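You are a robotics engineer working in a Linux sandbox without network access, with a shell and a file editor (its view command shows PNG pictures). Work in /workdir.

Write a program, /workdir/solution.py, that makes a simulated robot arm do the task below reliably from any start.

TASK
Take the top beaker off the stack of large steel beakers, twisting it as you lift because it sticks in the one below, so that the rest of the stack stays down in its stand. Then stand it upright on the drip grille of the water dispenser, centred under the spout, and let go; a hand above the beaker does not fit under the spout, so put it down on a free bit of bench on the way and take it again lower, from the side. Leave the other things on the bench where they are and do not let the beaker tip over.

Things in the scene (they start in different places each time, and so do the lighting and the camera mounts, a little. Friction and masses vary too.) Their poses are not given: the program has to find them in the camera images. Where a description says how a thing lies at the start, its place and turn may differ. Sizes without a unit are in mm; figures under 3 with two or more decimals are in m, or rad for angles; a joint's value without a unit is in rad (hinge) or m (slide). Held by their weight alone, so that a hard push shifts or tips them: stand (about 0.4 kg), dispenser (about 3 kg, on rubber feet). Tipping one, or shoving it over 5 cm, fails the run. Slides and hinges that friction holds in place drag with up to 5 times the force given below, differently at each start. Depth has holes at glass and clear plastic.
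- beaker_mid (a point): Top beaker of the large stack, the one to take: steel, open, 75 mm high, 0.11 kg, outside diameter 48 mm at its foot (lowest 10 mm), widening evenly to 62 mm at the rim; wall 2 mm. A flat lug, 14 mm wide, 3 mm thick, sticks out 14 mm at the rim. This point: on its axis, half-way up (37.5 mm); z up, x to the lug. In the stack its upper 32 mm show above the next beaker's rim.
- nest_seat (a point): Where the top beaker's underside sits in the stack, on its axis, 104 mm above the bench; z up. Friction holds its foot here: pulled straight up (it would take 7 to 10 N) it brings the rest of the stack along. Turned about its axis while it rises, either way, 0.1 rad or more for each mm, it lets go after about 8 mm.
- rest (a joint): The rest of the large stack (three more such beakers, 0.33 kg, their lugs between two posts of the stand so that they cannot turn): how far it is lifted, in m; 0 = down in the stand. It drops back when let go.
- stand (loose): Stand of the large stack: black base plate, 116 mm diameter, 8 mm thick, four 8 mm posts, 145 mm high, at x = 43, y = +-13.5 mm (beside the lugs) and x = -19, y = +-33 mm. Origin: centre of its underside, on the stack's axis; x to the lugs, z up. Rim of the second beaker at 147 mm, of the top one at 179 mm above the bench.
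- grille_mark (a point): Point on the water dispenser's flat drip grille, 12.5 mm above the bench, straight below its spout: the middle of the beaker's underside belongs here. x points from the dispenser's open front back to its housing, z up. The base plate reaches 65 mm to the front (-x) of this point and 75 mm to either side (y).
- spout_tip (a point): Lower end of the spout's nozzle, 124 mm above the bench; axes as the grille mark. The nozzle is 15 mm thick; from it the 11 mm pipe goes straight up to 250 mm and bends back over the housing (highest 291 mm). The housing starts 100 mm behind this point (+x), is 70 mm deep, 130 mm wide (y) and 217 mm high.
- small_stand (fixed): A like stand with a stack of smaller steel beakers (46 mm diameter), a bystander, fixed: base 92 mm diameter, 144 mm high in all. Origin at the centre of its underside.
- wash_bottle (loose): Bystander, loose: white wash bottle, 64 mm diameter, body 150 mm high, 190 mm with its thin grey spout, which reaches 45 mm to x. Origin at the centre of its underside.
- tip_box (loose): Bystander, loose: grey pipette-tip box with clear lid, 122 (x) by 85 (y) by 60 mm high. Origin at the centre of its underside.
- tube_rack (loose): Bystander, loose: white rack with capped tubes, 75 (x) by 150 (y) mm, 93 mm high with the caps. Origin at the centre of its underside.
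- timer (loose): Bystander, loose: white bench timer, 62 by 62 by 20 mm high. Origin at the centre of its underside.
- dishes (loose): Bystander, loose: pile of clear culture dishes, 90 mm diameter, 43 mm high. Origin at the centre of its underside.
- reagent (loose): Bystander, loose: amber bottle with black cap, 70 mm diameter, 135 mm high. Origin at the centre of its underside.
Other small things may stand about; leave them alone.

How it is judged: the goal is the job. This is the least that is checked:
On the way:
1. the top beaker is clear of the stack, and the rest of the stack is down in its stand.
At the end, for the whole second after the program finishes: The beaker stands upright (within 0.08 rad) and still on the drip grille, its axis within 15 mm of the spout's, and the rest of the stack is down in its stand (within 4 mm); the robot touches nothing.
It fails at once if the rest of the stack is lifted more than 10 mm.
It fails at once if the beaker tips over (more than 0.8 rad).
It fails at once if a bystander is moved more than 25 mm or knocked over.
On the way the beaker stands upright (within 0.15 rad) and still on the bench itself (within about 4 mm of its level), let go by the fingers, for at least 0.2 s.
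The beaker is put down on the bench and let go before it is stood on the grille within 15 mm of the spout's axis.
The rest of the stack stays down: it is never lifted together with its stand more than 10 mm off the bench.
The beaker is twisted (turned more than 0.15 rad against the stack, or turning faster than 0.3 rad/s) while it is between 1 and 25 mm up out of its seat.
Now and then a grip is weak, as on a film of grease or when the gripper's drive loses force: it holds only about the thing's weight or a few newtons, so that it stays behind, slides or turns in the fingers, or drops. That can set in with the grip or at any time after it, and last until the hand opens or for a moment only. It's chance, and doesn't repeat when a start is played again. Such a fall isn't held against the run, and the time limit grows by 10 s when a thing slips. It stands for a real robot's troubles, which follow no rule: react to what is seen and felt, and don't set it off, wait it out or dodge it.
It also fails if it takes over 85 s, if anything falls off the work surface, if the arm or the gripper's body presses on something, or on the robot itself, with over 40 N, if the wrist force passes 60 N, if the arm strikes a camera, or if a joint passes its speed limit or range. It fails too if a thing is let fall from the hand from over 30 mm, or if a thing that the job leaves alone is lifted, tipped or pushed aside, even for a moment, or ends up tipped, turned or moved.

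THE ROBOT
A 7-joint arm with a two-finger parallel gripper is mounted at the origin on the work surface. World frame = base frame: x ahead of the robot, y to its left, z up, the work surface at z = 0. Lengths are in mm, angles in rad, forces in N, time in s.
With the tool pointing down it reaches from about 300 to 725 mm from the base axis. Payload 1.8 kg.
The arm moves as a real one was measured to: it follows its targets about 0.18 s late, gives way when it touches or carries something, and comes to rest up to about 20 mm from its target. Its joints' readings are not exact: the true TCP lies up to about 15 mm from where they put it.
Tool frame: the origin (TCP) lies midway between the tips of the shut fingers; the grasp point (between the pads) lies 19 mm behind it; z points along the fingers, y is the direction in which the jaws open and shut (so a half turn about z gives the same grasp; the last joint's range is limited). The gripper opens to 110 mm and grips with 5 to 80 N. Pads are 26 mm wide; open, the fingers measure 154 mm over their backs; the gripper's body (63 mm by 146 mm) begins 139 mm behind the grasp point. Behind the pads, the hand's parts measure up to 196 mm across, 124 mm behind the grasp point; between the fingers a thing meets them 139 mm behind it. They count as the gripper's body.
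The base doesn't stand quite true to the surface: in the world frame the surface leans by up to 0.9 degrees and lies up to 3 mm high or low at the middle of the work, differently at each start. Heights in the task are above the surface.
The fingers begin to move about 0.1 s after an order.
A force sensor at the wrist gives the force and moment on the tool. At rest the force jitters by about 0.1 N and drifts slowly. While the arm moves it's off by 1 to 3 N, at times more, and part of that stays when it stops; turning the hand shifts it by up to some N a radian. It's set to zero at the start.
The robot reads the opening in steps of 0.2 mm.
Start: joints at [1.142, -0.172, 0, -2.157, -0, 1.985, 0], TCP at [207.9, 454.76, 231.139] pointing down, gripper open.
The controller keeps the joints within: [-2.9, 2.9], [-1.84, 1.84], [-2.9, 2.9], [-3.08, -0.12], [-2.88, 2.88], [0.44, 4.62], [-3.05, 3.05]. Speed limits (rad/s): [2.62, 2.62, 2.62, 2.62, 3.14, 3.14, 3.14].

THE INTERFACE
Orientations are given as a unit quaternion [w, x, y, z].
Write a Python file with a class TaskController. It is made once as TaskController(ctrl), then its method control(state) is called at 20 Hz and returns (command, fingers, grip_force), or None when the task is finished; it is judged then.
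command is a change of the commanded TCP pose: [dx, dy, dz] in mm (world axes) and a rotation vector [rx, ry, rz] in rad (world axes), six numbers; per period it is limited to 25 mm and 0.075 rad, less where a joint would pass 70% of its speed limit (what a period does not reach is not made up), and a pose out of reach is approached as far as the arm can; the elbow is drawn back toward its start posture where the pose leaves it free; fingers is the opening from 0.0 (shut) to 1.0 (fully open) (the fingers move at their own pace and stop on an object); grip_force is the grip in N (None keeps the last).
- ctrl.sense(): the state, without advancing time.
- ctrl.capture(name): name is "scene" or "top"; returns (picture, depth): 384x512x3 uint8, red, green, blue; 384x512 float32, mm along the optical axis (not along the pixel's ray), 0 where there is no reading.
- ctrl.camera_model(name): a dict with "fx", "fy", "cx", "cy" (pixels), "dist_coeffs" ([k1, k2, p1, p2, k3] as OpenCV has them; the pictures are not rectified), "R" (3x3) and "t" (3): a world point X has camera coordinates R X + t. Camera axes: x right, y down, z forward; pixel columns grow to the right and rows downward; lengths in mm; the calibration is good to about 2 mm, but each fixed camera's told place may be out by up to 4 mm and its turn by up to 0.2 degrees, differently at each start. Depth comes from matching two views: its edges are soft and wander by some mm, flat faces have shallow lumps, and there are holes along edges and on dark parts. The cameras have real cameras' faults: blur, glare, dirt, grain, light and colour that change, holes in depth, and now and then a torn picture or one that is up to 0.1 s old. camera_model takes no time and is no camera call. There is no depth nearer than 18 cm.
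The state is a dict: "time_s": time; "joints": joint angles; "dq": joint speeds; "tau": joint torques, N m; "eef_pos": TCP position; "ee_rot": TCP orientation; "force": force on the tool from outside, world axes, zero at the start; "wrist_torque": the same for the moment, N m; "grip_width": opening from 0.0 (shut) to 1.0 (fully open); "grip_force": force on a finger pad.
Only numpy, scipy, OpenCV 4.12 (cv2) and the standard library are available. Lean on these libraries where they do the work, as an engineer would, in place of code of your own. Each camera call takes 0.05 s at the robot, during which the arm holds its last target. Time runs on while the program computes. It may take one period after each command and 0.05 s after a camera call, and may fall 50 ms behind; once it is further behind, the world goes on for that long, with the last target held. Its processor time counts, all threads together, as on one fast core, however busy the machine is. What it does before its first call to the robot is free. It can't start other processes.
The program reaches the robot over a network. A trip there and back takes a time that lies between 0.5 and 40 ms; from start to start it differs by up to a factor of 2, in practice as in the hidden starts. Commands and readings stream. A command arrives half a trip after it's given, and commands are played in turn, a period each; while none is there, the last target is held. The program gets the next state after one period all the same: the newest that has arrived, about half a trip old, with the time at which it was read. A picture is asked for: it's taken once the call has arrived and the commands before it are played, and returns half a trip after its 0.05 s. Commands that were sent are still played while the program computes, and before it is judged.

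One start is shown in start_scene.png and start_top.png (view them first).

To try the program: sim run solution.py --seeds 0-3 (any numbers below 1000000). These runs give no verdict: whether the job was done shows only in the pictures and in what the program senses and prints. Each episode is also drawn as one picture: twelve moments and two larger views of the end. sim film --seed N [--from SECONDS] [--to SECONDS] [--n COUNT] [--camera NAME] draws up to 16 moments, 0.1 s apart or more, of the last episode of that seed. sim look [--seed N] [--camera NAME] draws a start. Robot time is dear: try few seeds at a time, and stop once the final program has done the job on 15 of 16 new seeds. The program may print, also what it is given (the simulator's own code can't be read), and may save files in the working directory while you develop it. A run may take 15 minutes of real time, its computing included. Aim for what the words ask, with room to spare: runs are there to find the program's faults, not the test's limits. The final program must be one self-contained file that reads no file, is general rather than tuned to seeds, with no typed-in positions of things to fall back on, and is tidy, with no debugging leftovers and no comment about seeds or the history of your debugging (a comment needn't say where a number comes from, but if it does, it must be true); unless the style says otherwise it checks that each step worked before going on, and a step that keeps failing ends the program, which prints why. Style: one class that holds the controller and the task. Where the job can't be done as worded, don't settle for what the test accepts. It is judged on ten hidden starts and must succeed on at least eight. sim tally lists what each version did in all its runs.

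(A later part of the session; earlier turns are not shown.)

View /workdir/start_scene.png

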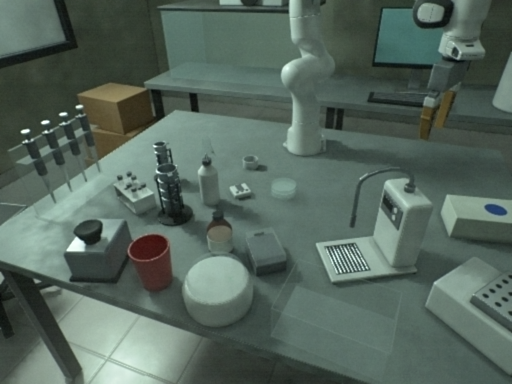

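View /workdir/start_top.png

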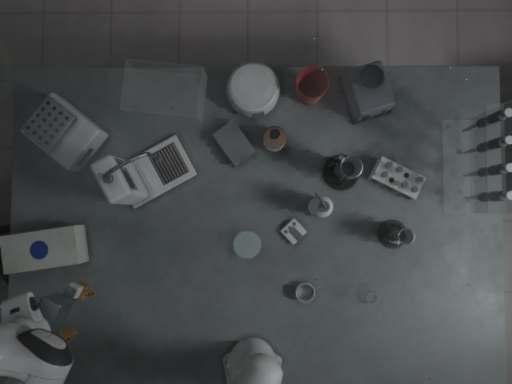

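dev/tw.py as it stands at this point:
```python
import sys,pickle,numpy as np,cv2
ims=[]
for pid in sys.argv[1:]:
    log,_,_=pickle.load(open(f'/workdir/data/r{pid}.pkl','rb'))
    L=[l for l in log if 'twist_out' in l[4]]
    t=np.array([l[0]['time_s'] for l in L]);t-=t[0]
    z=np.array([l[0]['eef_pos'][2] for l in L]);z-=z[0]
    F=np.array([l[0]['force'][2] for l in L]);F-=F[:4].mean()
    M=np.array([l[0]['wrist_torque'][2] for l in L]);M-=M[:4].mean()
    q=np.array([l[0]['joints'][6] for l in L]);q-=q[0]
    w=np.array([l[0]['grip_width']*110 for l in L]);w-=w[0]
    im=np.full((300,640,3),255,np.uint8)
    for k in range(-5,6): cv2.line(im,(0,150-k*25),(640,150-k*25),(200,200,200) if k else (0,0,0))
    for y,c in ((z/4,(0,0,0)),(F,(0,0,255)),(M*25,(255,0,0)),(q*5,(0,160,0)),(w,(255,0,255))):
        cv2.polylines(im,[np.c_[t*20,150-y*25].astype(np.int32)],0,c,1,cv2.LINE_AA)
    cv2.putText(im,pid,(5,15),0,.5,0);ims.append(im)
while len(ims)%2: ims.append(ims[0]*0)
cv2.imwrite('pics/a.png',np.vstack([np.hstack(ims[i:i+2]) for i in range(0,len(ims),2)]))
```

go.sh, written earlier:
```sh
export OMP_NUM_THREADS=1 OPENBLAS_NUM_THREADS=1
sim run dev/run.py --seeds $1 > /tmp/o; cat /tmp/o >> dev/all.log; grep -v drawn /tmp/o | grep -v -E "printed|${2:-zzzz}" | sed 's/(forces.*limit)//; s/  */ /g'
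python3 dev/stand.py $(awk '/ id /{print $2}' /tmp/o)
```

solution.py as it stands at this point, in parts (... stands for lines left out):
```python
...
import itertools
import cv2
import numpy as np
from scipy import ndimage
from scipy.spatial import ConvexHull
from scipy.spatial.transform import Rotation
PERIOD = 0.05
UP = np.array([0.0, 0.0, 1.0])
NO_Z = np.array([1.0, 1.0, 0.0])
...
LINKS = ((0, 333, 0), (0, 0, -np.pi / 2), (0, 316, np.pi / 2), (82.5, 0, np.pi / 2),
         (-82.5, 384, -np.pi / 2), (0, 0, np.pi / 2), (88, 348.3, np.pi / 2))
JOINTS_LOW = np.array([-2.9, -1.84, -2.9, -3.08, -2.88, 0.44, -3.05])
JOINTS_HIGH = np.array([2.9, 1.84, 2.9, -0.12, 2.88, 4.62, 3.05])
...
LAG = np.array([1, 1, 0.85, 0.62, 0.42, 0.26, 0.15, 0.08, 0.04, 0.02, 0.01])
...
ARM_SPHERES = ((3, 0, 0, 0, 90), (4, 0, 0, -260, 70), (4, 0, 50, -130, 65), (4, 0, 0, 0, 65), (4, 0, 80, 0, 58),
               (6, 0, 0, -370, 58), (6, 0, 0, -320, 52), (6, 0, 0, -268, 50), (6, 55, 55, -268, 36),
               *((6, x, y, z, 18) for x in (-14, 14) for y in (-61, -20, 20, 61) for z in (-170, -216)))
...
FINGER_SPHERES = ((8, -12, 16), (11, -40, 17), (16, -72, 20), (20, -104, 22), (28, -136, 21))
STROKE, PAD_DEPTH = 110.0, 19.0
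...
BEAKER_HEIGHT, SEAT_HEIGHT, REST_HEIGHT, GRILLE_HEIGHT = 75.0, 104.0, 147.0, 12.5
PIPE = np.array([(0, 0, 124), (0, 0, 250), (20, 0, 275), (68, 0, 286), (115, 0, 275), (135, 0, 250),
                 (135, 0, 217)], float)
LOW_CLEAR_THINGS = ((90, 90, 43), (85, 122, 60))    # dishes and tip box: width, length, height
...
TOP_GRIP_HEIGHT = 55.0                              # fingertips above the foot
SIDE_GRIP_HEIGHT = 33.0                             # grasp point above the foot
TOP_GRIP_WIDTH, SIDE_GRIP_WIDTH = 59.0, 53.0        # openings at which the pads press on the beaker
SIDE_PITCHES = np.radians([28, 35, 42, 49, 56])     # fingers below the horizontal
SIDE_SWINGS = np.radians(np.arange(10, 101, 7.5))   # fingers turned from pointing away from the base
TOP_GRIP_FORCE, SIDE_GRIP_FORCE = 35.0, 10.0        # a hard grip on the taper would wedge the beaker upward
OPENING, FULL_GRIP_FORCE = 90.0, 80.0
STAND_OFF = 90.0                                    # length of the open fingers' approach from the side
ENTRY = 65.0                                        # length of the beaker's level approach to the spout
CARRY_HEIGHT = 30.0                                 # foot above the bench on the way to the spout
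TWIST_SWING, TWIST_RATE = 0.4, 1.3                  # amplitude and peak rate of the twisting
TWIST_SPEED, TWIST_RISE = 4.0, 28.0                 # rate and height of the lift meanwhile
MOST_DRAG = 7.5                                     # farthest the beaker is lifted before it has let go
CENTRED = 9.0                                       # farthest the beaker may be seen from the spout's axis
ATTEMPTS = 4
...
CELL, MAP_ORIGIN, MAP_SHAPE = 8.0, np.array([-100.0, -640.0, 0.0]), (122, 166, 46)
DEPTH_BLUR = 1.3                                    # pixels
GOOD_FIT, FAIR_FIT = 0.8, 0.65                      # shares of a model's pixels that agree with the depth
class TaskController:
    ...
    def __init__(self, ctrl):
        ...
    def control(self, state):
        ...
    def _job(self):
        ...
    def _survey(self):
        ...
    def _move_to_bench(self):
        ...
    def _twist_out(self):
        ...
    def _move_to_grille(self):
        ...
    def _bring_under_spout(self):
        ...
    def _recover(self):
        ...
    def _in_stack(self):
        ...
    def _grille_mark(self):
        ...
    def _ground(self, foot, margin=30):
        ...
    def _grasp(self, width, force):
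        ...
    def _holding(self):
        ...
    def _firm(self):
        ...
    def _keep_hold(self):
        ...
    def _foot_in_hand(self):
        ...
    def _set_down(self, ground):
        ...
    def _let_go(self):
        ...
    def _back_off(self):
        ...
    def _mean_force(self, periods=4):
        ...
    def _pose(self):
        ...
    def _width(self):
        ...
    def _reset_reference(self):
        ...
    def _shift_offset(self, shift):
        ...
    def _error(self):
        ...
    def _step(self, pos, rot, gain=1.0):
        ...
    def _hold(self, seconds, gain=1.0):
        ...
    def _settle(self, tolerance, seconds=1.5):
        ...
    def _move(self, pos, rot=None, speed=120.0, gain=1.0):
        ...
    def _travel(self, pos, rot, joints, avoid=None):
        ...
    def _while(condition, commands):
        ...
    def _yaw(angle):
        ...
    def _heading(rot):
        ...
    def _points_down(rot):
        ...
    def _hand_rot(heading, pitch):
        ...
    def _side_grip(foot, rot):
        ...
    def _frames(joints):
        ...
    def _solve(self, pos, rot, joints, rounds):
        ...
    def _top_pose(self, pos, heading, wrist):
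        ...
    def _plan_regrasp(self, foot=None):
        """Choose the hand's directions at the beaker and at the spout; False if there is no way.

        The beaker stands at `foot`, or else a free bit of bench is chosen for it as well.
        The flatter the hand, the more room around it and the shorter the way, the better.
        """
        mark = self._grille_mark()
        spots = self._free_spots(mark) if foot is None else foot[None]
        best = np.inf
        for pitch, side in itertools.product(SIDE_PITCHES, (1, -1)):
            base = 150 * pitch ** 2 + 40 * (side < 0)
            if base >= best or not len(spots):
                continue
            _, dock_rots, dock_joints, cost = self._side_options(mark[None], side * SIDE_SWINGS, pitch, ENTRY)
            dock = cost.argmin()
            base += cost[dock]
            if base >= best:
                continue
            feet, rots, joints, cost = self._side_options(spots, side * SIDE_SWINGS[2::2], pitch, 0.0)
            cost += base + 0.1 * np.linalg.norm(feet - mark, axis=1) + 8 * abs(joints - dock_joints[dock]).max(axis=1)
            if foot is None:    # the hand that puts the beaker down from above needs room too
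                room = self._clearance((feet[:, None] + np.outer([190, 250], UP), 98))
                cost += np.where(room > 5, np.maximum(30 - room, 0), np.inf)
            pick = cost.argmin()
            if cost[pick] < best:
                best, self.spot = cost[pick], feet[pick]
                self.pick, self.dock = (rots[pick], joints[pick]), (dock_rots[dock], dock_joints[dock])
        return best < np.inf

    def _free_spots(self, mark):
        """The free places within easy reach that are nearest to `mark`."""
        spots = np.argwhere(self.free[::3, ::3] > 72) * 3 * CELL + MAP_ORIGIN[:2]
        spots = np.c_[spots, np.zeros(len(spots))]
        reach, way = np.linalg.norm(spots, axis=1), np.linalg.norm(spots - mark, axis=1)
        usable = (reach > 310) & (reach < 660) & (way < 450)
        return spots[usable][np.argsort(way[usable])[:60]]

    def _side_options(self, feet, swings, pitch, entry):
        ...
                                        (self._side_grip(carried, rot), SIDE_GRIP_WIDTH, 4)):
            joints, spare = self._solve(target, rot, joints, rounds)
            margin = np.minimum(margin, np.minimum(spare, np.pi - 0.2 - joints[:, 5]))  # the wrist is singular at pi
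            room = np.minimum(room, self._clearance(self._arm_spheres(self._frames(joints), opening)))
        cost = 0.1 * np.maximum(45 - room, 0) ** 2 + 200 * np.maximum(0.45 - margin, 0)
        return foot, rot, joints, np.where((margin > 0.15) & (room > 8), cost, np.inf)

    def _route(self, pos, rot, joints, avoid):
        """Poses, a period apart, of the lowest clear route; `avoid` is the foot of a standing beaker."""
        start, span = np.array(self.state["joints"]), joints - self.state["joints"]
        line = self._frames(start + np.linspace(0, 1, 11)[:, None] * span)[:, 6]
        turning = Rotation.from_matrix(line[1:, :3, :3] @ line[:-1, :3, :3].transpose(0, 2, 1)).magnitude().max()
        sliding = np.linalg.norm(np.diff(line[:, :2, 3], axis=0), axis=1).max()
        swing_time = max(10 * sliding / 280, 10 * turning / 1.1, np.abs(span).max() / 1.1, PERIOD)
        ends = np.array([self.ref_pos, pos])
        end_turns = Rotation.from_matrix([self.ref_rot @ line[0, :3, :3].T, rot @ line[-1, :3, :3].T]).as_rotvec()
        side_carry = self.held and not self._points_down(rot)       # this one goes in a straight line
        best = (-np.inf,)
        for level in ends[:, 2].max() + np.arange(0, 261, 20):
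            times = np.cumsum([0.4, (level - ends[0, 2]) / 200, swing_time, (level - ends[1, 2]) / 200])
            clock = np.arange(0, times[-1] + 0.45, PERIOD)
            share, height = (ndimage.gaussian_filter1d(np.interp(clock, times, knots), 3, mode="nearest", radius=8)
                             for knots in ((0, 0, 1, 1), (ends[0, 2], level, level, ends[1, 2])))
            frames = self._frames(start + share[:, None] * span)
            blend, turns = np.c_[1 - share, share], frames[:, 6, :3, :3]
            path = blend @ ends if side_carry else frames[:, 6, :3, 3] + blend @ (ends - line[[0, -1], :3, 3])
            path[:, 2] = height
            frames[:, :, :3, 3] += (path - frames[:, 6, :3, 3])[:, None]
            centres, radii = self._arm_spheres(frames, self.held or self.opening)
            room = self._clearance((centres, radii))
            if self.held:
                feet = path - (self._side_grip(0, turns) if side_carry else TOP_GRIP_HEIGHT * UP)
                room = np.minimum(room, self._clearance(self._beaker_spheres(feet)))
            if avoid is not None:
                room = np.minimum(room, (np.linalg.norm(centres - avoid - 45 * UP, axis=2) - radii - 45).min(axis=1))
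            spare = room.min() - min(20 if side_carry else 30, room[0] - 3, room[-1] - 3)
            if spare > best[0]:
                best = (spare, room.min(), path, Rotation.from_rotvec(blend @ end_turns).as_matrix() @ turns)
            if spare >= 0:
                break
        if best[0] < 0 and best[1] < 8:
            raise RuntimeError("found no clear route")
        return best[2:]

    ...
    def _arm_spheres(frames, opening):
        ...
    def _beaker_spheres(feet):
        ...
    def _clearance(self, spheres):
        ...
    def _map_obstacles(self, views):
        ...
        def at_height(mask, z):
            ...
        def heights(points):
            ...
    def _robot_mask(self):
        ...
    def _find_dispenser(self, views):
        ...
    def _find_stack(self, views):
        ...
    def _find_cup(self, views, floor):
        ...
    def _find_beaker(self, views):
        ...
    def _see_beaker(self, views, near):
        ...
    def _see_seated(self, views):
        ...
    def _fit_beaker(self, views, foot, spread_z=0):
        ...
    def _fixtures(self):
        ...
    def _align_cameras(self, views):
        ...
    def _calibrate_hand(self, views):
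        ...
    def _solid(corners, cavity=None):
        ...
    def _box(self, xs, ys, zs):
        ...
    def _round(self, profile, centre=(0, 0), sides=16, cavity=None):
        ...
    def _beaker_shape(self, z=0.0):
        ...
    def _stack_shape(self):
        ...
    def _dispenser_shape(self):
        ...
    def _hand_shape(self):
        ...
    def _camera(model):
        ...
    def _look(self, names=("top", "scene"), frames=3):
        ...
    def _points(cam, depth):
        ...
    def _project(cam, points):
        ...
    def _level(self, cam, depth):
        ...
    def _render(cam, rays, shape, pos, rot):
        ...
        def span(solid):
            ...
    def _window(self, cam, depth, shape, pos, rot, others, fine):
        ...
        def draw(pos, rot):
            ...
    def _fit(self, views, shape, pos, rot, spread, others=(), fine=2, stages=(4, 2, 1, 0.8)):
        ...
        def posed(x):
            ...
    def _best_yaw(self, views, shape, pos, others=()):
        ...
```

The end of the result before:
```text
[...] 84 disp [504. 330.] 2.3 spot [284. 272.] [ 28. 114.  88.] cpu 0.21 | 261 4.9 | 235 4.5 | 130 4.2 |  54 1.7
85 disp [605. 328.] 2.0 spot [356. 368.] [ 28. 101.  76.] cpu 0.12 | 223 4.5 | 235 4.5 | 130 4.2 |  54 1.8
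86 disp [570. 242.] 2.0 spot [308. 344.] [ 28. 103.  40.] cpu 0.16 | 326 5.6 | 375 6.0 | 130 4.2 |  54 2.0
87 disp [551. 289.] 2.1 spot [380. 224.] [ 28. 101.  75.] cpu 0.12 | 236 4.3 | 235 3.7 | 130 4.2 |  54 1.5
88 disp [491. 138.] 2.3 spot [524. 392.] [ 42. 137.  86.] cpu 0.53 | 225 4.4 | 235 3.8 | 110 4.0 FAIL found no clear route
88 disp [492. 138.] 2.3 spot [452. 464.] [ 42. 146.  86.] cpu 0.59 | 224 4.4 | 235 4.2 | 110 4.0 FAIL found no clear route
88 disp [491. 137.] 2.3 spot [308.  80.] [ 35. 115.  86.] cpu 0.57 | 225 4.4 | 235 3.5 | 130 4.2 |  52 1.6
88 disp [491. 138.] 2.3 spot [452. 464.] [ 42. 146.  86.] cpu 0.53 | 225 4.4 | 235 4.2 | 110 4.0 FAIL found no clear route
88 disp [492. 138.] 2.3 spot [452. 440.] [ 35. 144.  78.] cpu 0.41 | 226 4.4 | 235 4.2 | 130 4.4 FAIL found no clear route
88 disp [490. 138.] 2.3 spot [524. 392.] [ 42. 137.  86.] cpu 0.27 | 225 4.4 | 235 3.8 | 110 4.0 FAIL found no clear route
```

```bash
cd /workdir && export OMP_NUM_THREADS=1 OPENBLAS_NUM_THREADS=1; python3 - <<'E'
s=open('solution.py').read()
def rep(a,b):
    global s
    assert s.count(a)==1,(a,s.count(a));s=s.replace(a,b)
rep('''            pick = cost.argmin()
''','''            fit = cost < best
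            if fit.any():
                entry = self.dispenser[0] - ENTRY * self._yaw(self._heading(dock_rots[dock]))[:, 0]
                cost[fit] += 0.5 * self._carry_lift(feet[fit], joints[fit], entry, dock_joints[dock])
            pick = cost.argmin()
''')
rep('''    def _route(self''','''    def _carry_lift(self, feet, joints, end_foot, end_joints):
        """How far above the carrying height beakers from `feet` must go to get to `end_foot`; inf if none will do."""
        share = np.linspace(0, 1, 13)[:, None, None]
        frames = self._frames((joints + share * (end_joints - joints)).reshape(-1, 7))
        way = (feet + share * (end_foot - feet)).reshape(-1, 3) * NO_Z + CARRY_HEIGHT * UP
        frames[:, :, :3, 3] += (self._side_grip(way, frames[:, 6, :3, :3]) - frames[:, 6, :3, 3])[:, None]
        centres, radii = map(np.hstack, zip(self._arm_spheres(frames, SIDE_GRIP_WIDTH), self._beaker_spheres(way)))
        lifts = np.arange(0, 241, 60)
        room = np.array([self._clearance((centres + lift * UP, radii)).reshape(len(share), -1) for lift in lifts])
        clear = room > np.minimum(16, room[0, [0, -1]].min(axis=0) - 3)
        usable = clear.all(axis=1) & np.logical_and.accumulate(clear[:, 0] & clear[:, -1])
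        return np.where(usable, lifts[:, None], np.inf).min(axis=0)

    def _route(self''')
rep("np.argwhere(self.free[::3, ::3] > 72) * 3 * CELL","np.argwhere(self.free[::2, ::2] > 72) * 2 * CELL")
rep("[:60]]","[:140]]")
open('solution.py','w').write(s)
E
python3 dev/chain.py 0 89 > /tmp/c1; awk '$(NF-1)>56 || /FAIL|NO/' /tmp/c1; echo; grep -v '\[ *28\.' /tmp/c1; echo; python3 dev/chain.py 88 89 x; grep -o 'cpu [0-9.]*' /tmp/c1 | sort | tail -3
```

```text
42 disp [515. 128.] 2.2 spot [300. 112.] [ 35. 120.  69.] cpu 0.44 | 323 5.0 | 235 3.2 | 130 2.4 |  72 1.9
67 disp [433. 150.] 1.9 spot [300. -80.] [35. 70. 89.] cpu 0.59 | 285 4.9 | 235 2.8 | 150 2.7 |  92 2.1
70 disp [550. 172.] 2.4 spot [268. 160.] [ 28. 116.  65.] cpu 0.52 | 331 5.6 | 235 4.0 | 130 4.2 | 194 3.3
75 disp [597. 161.] 2.2 spot [316. 208.] [ 35. 118.  48.] cpu 0.44 | 325 5.2 | 335 4.7 | 130 4.2 |  72 2.2
79 disp [423. 131.] 2.0 spot [572. 192.] [49. 74. 95.] cpu 1.64 | 252 3.9 | 235 3.0 | 130 4.2 | 289 4.0

4 disp [537. 203.] 1.8 spot [380. 176.] [ 56. 125.  91.] cpu 0.37 | 341 5.2 | 235 3.2 | 110 3.9 |  47 1.5
10 disp [608. 289.] 1.8 spot [444. 256.] [49. 85. 95.] cpu 1.11 | 239 3.2 | 235 3.5 | 130 4.2 |  49 1.6
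15 disp [556. 241.] 1.7 spot [396. 224.] [35. 99. 48.] cpu 0.62 | 246 4.5 | 235 3.9 | 130 4.2 |  52 1.8
17 disp [624. 222.] 2.0 spot [476. 160.] [35. 74. 52.] cpu 0.72 | 220 4.2 | 235 3.5 | 130 4.2 |  52 1.4
18 disp [605. 221.] 1.8 spot [444. 192.] [35. 78. 53.] cpu 0.58 | 229 4.7 | 235 4.0 | 130 4.2 |  52 1.5
21 disp [451. 136.] 1.8 spot [300.  96.] [ 35. 118.  94.] cpu 0.23 | 324 5.9 | 255 4.1 | 130 2.4 |  52 1.5
42 disp [515. 128.] 2.2 spot [300. 112.] [ 35. 120.  69.] cpu 0.44 | 323 5.0 | 235 3.2 | 130 2.4 |  72 1.9
49 disp [552. 262.] 2.3 spot [348. 192.] [35. 99. 73.] cpu 0.45 | 321 4.4 | 235 3.0 | 150 2.8 |  52 1.6
51 disp [530. 121.] 1.9 spot [396.  32.] [ 42. 105.  68.] cpu 0.38 | 313 5.2 | 235 3.0 | 130 2.1 |  50 1.5
61 disp [482. 186.] 2.2 spot [284. 128.] [ 35. 124.  84.] cpu 0.63 | 333 5.4 | 235 3.9 | 130 4.2 |  52 1.6
64 disp [648. 296.] 1.9 spot [492. 240.] [35. 81. 35.] cpu 0.41 | 222 4.8 | 235 4.2 | 130 4.2 |  52 2.0
66 disp [503. 324.] 2.1 spot [380. 224.] [ 42. 131. 118.] cpu 1.14 | 243 4.5 | 235 3.9 | 130 2.1 |  50 1.5
67 disp [433. 150.] 1.9 spot [300. -80.] [35. 70. 89.] cpu 0.59 | 285 4.9 | 235 2.8 | 150 2.7 |  92 2.1
69 disp [566. 310.] 2.2 spot [460. 192.] [35. 78. 61.] cpu 1.02 | 266 4.1 | 235 3.3 | 130 4.2 |  52 1.3
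75 disp [597. 161.] 2.2 spot [316. 208.] [ 35. 118.  48.] cpu 0.44 | 325 5.2 | 335 4.7 | 130 4.2 |  72 2.2
78 disp [533. 296.] 2.3 spot [364. 208.] [ 35. 100.  84.] cpu 1.02 | 322 5.1 | 235 4.0 | 130 4.2 |  52 1.5
79 disp [423. 131.] 2.0 spot [572. 192.] [49. 74. 95.] cpu 1.64 | 252 3.9 | 235 3.0 | 130 4.2 | 289 4.0
82 disp [511. 186.] 2.4 spot [460. -80.] [35. 45. 90.] cpu 0.85 | 337 5.2 | 235 3.4 | 130 4.2 |  52 1.7
88 disp [491. 138.] 2.3 spot [300.  80.] [ 35. 115.  86.] cpu 0.55 | 225 4.4 | 235 3.5 | 130 4.2 |  52 1.6

88 disp [492. 138.] 2.3 spot [300.  80.] [ 35. 115.  86.] cpu 0.63 | 224 4.4 | 235 3.5 | 130 4.2 |  52 1.6
88 disp [491. 137.] 2.3 spot [300.  80.] [ 35. 115.  86.] cpu 0.58 | 225 4.4 | 235 3.5 | 130 4.2 |  52 1.6
88 disp [491. 138.] 2.3 spot [300.  80.] [ 35. 115.  86.] cpu 0.58 | 225 4.4 | 235 3.5 | 130 4.2 |  52 1.6
88 disp [492. 138.] 2.3 spot [300.  80.] [ 35. 115.  78.] cpu 1.07 | 226 4.4 | 235 3.5 | 130 4.2 |  52 1.6
88 disp [490. 138.] 2.3 spot [300.  80.] [ 35. 115.  86.] cpu 0.51 | 225 4.4 | 235 3.5 | 130 4.2 |  52 1.6
cpu 1.11
cpu 1.14
cpu 1.64
```

```bash
cd /workdir && export OMP_NUM_THREADS=1 OPENBLAS_NUM_THREADS=1; sed -i 's/np.minimum(16, room\[0/np.minimum(22, room[0/' solution.py; python3 dev/chain.py 0 89 > /tmp/c1; awk '$(NF-1)>56 || /FAIL|NO/' /tmp/c1; echo; grep -E '\[ *(42|49|56)\.' /tmp/c1; bash dev/go.sh 79,82 'find_'
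```

```text
67 disp [433. 150.] 1.9 spot [300. -80.] [35. 70. 89.] cpu 0.63 | 285 4.9 | 235 2.8 | 150 2.7 |  92 2.1
70 disp [550. 172.] 2.4 spot [284. 144.] [ 28. 112.  65.] cpu 1.16 | 331 5.6 | 235 3.9 | 130 4.2 |  74 2.1

4 disp [537. 203.] 1.8 spot [380. 176.] [ 56. 125.  91.] cpu 0.36 | 341 5.2 | 235 3.2 | 110 3.9 |  47 1.5
10 disp [608. 289.] 1.8 spot [444. 256.] [49. 85. 95.] cpu 0.68 | 239 3.2 | 235 3.5 | 130 4.2 |  49 1.6
51 disp [530. 121.] 1.9 spot [396.  32.] [ 42. 105.  68.] cpu 0.47 | 313 5.2 | 235 3.0 | 130 2.1 |  50 1.5
66 disp [503. 324.] 2.1 spot [380. 224.] [ 42. 131. 118.] cpu 0.75 | 243 4.5 | 235 3.9 | 130 2.1 |  50 1.5
seed 79: ran (56.05 s, 0.63 s of it while the program computed)
 peaks : {'wrist_N': 5.97, 'joint_speed': 0.39}
 id 10705
 0.7 shift_offset [-9.48 0.19 -6.11] 0.94
 0.7 plan_regrasp [572. 192. 0.] [28. 58.56 87.23]
 0.7 route 251.74 3.9
 6.9 shift_offset [5.01 8.95 1.51] 0.93
 22.0 shift_offset [-1.88 -3.36 -0. ] 0.93
 22.0 route 235.0 2.7
 28.6 route 290.0 5.8
 36.3 shift_offset [ 4.82 -0.14 1.82] 0.97
 36.3 fit_beaker [569.44 196.85 0. ] [-2.56 4.85 0. ] 1.05 0.96
 43.1 route 54.08 1.9
 47.6 shift_offset [1.71 1.98 0.65] 0.93
 47.6 fit_beaker [423.63 133.52 34.78] [0.53 1.44 3.37] 1.57 0.94
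 54.7 fit_beaker [421.17 131.69 12.5 ] [-1.32 0.65 0. ] 1.57 0.97
 The beaker stands on the grille, 1.5 mm from the spout's axis.
seed 82: ran (55.58 s, 0.9 s of it while the program computed)
 peaks : {'wrist_N': 6.36, 'joint_speed': 0.4}
 id 10706
 0.7 shift_offset [-11.73 -1.52 -4.09] 0.92
 0.7 plan_regrasp [476. -48. 0.] [28. 49.24 82.48]
 0.7 route 337.39 5.25
 8.3 shift_offset [ 9.18 10.25 0.88] 0.91
 21.9 shift_offset [-2.11 -2.35 -0. ] 0.91
 21.9 route 235.0 3.2
 29.0 route 130.0 4.2
 35.1 shift_offset [ 3.08 -5.67 3.3 ] 0.95
 35.1 fit_beaker [476.94 -42.01 0. ] [0.94 5.99 0. ] 0.79 0.97
 42.0 route 54.08 1.5
 46.9 shift_offset [-1.01 4.24 1.69] 0.94
 46.9 fit_beaker [509.22 187.7 31.45] [-0.43 -1.53 0.77] -0.26 0.99
 54.2 fit_beaker [511.36 185.33 12.5 ] [ 0.72 -0.3 0. ] 1.83 0.96
 The beaker stands on the grille, 0.8 mm from the spout's axis.
2 run
10705 stand moved [ 0.9 -0.6] turned 0.70 score 0.96
10706 stand moved [2.9 0.8] turned 0.38 score 0.92
```

```bash
cd /workdir && awk 'length>120' solution.py; md5sum solution.py; sim run solution.py --seeds 2000-2003 | tee dev/final.log | grep -v drawn | sed 's/(forces.*limit)//'; sim run solution.py --seeds 2004-2007 | tee -a dev/final.log | sed 's/(forces.*limit)//'
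```

```text
6f24dc34fc2d2a2391ddf50ac6842c33  solution.py
seed 2000: ran (54.08 s, 0.95 s of it while the program computed)
  peaks : {'wrist_N': 6.07, 'joint_speed': 0.4}
  printed:
    The beaker stands on the grille, 1.8 mm from the spout's axis.
seed 2001: ran (53.27 s, 1.18 s of it while the program computed)
  peaks : {'wrist_N': 7.37, 'joint_speed': 0.39}
  printed:
    The beaker stands on the grille, 1.5 mm from the spout's axis.
seed 2002: ran (56.53 s, 1.17 s of it while the program computed)
  peaks : {'wrist_N': 8.76, 'joint_speed': 0.4}
  printed:
    The beaker stands on the grille, 1.6 mm from the spout's axis.
seed 2003: ran (73.03 s, 1.24 s of it while the program computed)
  peaks : {'wrist_N': 7.49, 'joint_speed': 0.41}
  printed:
    At 18.4 s the beaker slipped or was not where it should be; looking for it.
    The beaker stands on the grille, 2.3 mm from the spout's axis.
4 run
seed 2004: ran (54.73 s, 1.07 s of it while the program computed)
  peaks : {'wrist_N': 8.66, 'joint_speed': 0.4}
  printed:
    The beaker stands on the grille, 0.7 mm from the spout's axis.
seed 2005: ran (54.48 s, 0.98 s of it while the program computed)
  peaks : {'wrist_N': 6.29, 'joint_speed': 0.4}
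  printed:
    The beaker stands on the grille, 0.9 mm from the spout's axis.
seed 2006: ran (55.65 s, 1.18 s of it while the program computed)
  peaks : {'wrist_N': 5.56, 'joint_speed': 0.4}
  printed:
    The beaker stands on the grille, 1.8 mm from the spout's axis.
seed 2007: ran (55.04 s, 1.07 s of it while the program computed)
  peaks : {'wrist_N': 5.49, 'joint_speed': 0.39}
  printed:
    The beaker stands on the grille, 0.9 mm from the spout's axis.
seed 2004 drawn, picture: /workdir/pics/film_137_2004.png
seed 2005 drawn, picture: /workdir/pics/film_137_2005.png
seed 2006 drawn, picture: /workdir/pics/film_137_2006.png
seed 2007 drawn, picture: /workdir/pics/film_137_2007.png
4 run
```

View /workdir/pics/film_137_2004.png

```bash
cd /workdir && sim film --seed 2003 --from 14 --to 27 --n 16 --camera scene; sim tally | tail -3
```

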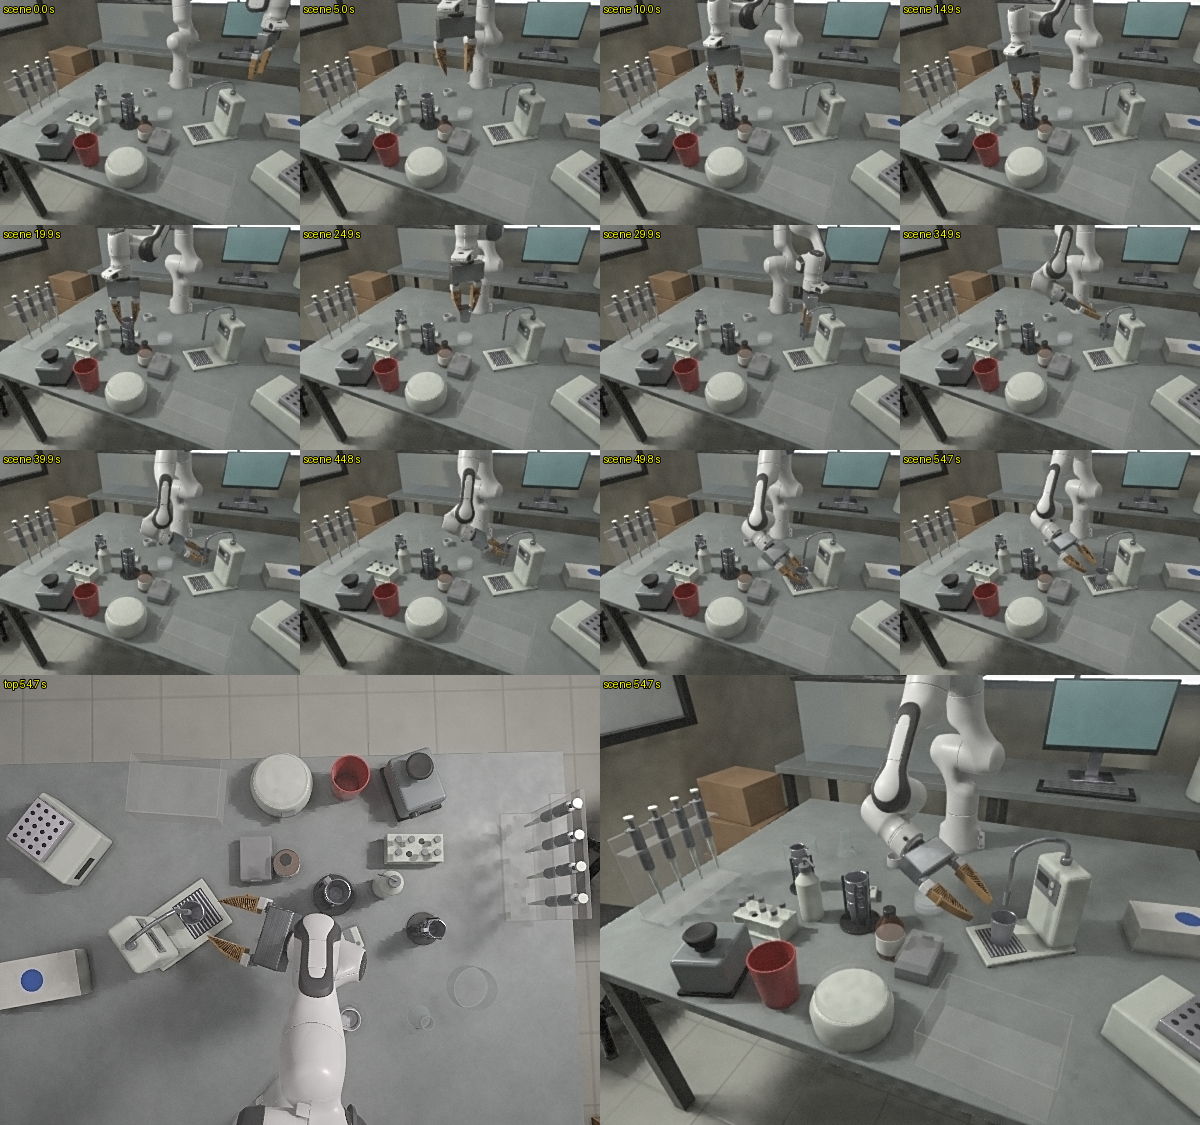

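```text
picture: /workdir/pics/part_2_2003.png
version 12, solution.py: 4 runs, on seeds 1000-1003; peak wrist force 8 N, highest fall 0 mm, largest shift of a thing to be left alone 0 mm
version 13, dev/run.py: 3 runs, on seeds 79,82,1001; peak wrist force 6 N, highest fall 0 mm, largest shift of a thing to be left alone 0 mm
version 14, solution.py as it stands: 8 runs, on seeds 2000-2007; peak wrist force 9 N, highest fall 0 mm, largest shift of a thing to be left alone 0 mm
```

```bash
cd /workdir && echo 23 > dev/tm.txt; echo "never 1 low 1" > dev/inj.txt; P=dev/inj.py bash dev/go.sh 2003 'find_|route' 2>/dev/null; sed -i 's/t\*20/t*55/' dev/tw.py; python3 dev/tw.py $(grep ' id ' dev/all.log | tail -4 | awk '{print $2}')
```

View /workdir/pics/a.png

View /workdir/pics/part_2_2003.png

```text
seed 2003: ran (24.34 s, 0.64 s of it while the program computed)
 peaks : {'wrist_N': 8.18, 'joint_speed': 0.42}
 id 2138
 0.7 shift_offset [-8.52 1.63 -4.17] 0.93
 0.7 plan_regrasp [348. 224. 0.] [ 35. 102.77 55.55]
 7.3 shift_offset [6.76 5.34 0.25] 0.95
 22.4 shift_offset [-4.34 -3.43 -0. ] 0.95
1 run
```

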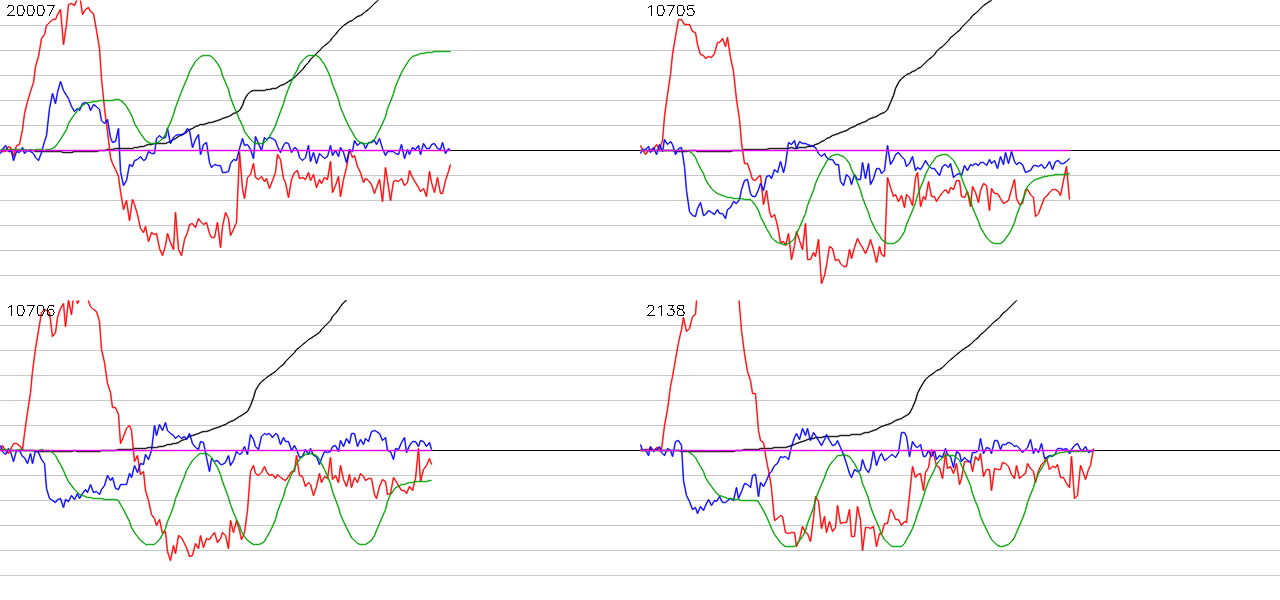

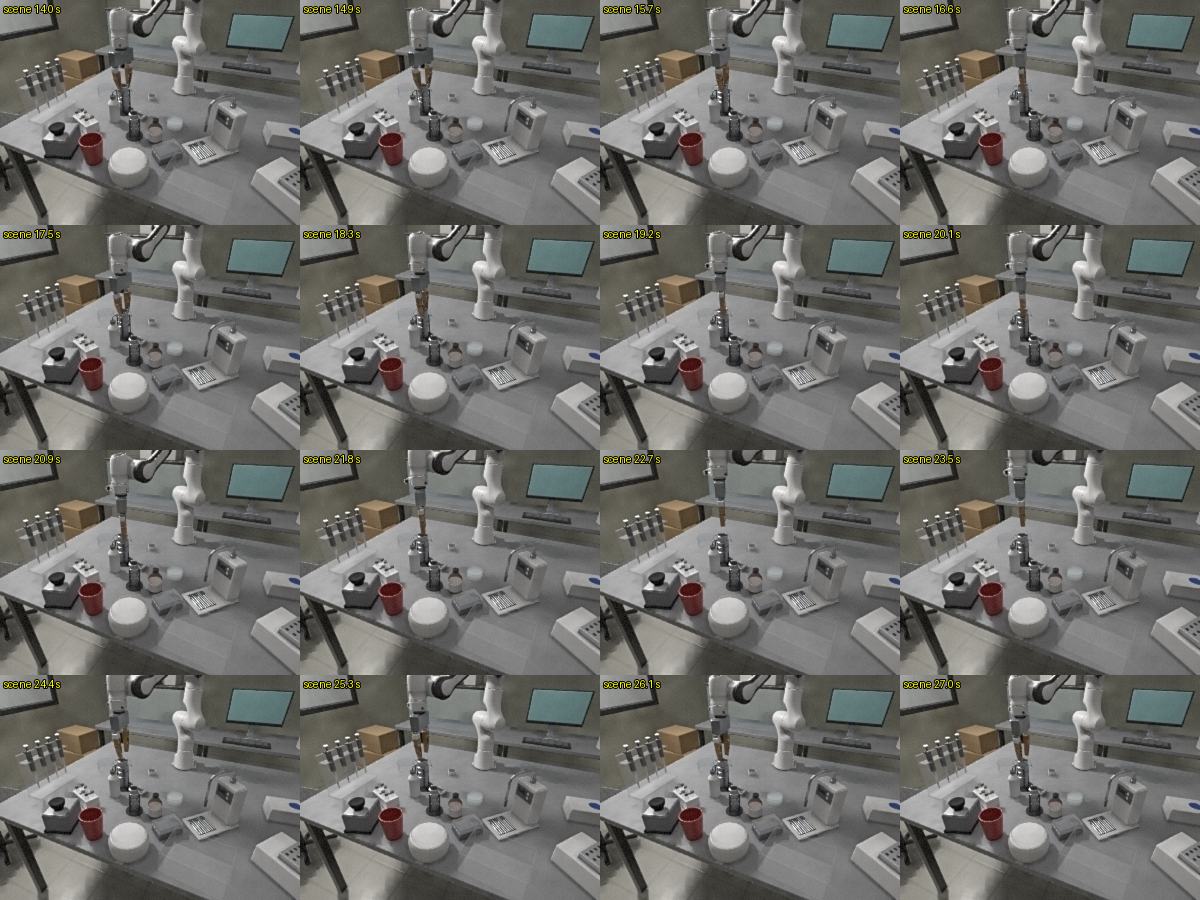

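```bash
cd /workdir && sim run solution.py --seeds 2008-2011 | tee -a dev/final.log | grep -v drawn | sed 's/(forces.*limit)//'; sim run solution.py --seeds 2012-2015 | tee -a dev/final.log | grep -v drawn | sed 's/(forces.*limit)//'; sim tally | tail -12; md5sum solution.py
python3 - <<'E'
import re,cv2,numpy as np
f=re.findall(r'picture: (\S+)',open('/workdir/dev/final.log').read())
ims=[cv2.resize(cv2.imread(p)[675:,600:],(400,300),interpolation=cv2.INTER_AREA) for p in f]
for im,p in zip(ims,f): cv2.putText(im,p[-8:-4],(320,20),0,.7,(0,255,255),2)
cv2.imwrite('/workdir/pics/a.png',np.vstack([np.hstack(ims[i:i+4]) for i in range(0,16,4)]))
E
```

View /workdir/pics/a.png

```text
seed 2008: ran (54.28 s, 0.99 s of it while the program computed)
  peaks : {'wrist_N': 5.03, 'joint_speed': 0.4}
  printed:
    The beaker stands on the grille, 1.9 mm from the spout's axis.
seed 2009: ran (56.31 s, 0.97 s of it while the program computed)
  peaks : {'wrist_N': 3.86, 'joint_speed': 0.39}
  printed:
    The beaker stands on the grille, 0.5 mm from the spout's axis.
seed 2010: ran (59.0 s, 0.77 s of it while the program computed)
  peaks : {'wrist_N': 6.02, 'joint_speed': 0.4}
  printed:
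    The beaker stands on the grille, 1.8 mm from the spout's axis.
seed 2011: ran (67.66 s, 1.16 s of it while the program computed)
  peaks : {'wrist_N': 6.29, 'joint_speed': 0.41}
  printed:
    At 14.3 s the beaker slipped or was not where it should be; looking for it.
    The beaker stands on the grille, 2.3 mm from the spout's axis.
4 run
seed 2012: ran (53.54 s, 1.17 s of it while the program computed)
  peaks : {'wrist_N': 5.92, 'joint_speed': 0.39}
  printed:
    The beaker stands on the grille, 2.4 mm from the spout's axis.
seed 2013: ran (55.21 s, 1.08 s of it while the program computed)
  peaks : {'wrist_N': 6.76, 'joint_speed': 0.4}
  printed:
    The beaker stands on the grille, 0.7 mm from the spout's axis.
seed 2014: ran (56.39 s, 1.06 s of it while the program computed)
  peaks : {'wrist_N': 5.91, 'joint_speed': 0.41}
  printed:
    The beaker stands on the grille, 1.7 mm from the spout's axis.
seed 2015: ran (56.59 s, 1.01 s of it while the program computed)
  peaks : {'wrist_N': 5.7, 'joint_speed': 0.4}
  printed:
    The beaker stands on the grille, 1.8 mm from the spout's axis.
4 run
version 3, dev/exp1.py: 2 runs, on seeds 0-1; peak wrist force 14 N, highest fall 0 mm, largest shift of a thing to be left alone 0 mm
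version 4, dev/run.py: 9 runs, on seeds 0-4,10,17,31; peak wrist force 6 N, highest fall 0 mm, largest shift of a thing to be left alone 0 mm
version 5, dev/grab.py: 77 runs, on seeds 12-87,1001; peak wrist force 0 N, highest fall 0 mm, largest shift of a thing to be left alone 0 mm
version 6, dev/exp2.py: 1 runs, on seeds 3; peak wrist force 10 N, highest fall 0 mm, largest shift of a thing to be left alone 0 mm
version 7, dev/run.py: 8 runs, on seeds 5-9,11-13; peak wrist force 7 N, highest fall 0 mm, largest shift of a thing to be left alone 0 mm
version 8, dev/run.py: 2 runs, on seeds 22,32; peak wrist force 6 N, highest fall 0 mm, largest shift of a thing to be left alone 0 mm
version 9, dev/inj.py: 3 runs, on seeds 21,42,46; peak wrist force 9 N, highest fall 2 mm, largest shift of a thing to be left alone 0 mm
version 10, dev/inj.py: 3 runs, on seeds 42,46; peak wrist force 8 N, highest fall 4 mm, largest shift of a thing to be left alone 0 mm
version 11, dev/inj.py: 5 runs, on seeds 14-16,42,2003; peak wrist force 8 N, highest fall 29 mm, largest shift of a thing to be left alone 0 mm
version 12, solution.py: 4 runs, on seeds 1000-1003; peak wrist force 8 N, highest fall 0 mm, largest shift of a thing to be left alone 0 mm
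version 13, dev/run.py: 3 runs, on seeds 79,82,1001; peak wrist force 6 N, highest fall 0 mm, largest shift of a thing to be left alone 0 mm
version 14, solution.py as it stands: 16 runs, on seeds 2000-2015; peak wrist force 9 N, highest fall 0 mm, largest shift of a thing to be left alone 0 mm
6f24dc34fc2d2a2391ddf50ac6842c33  solution.py
```

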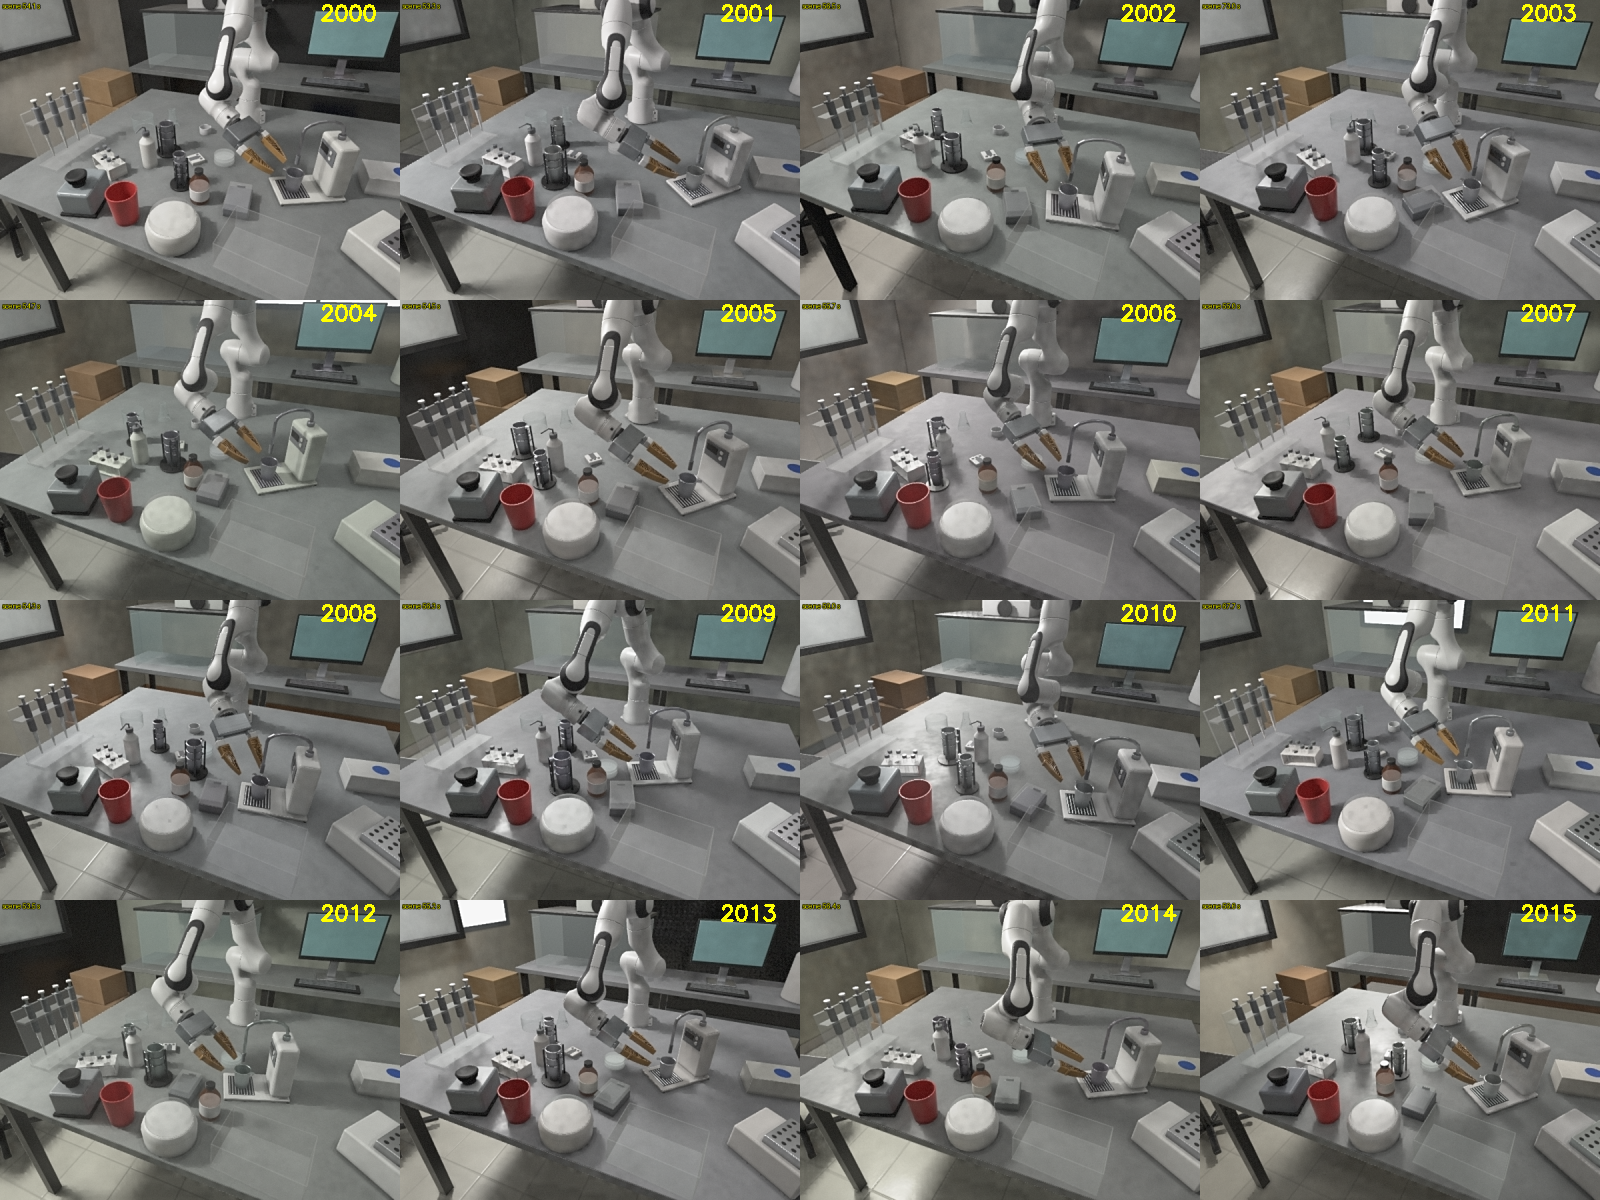

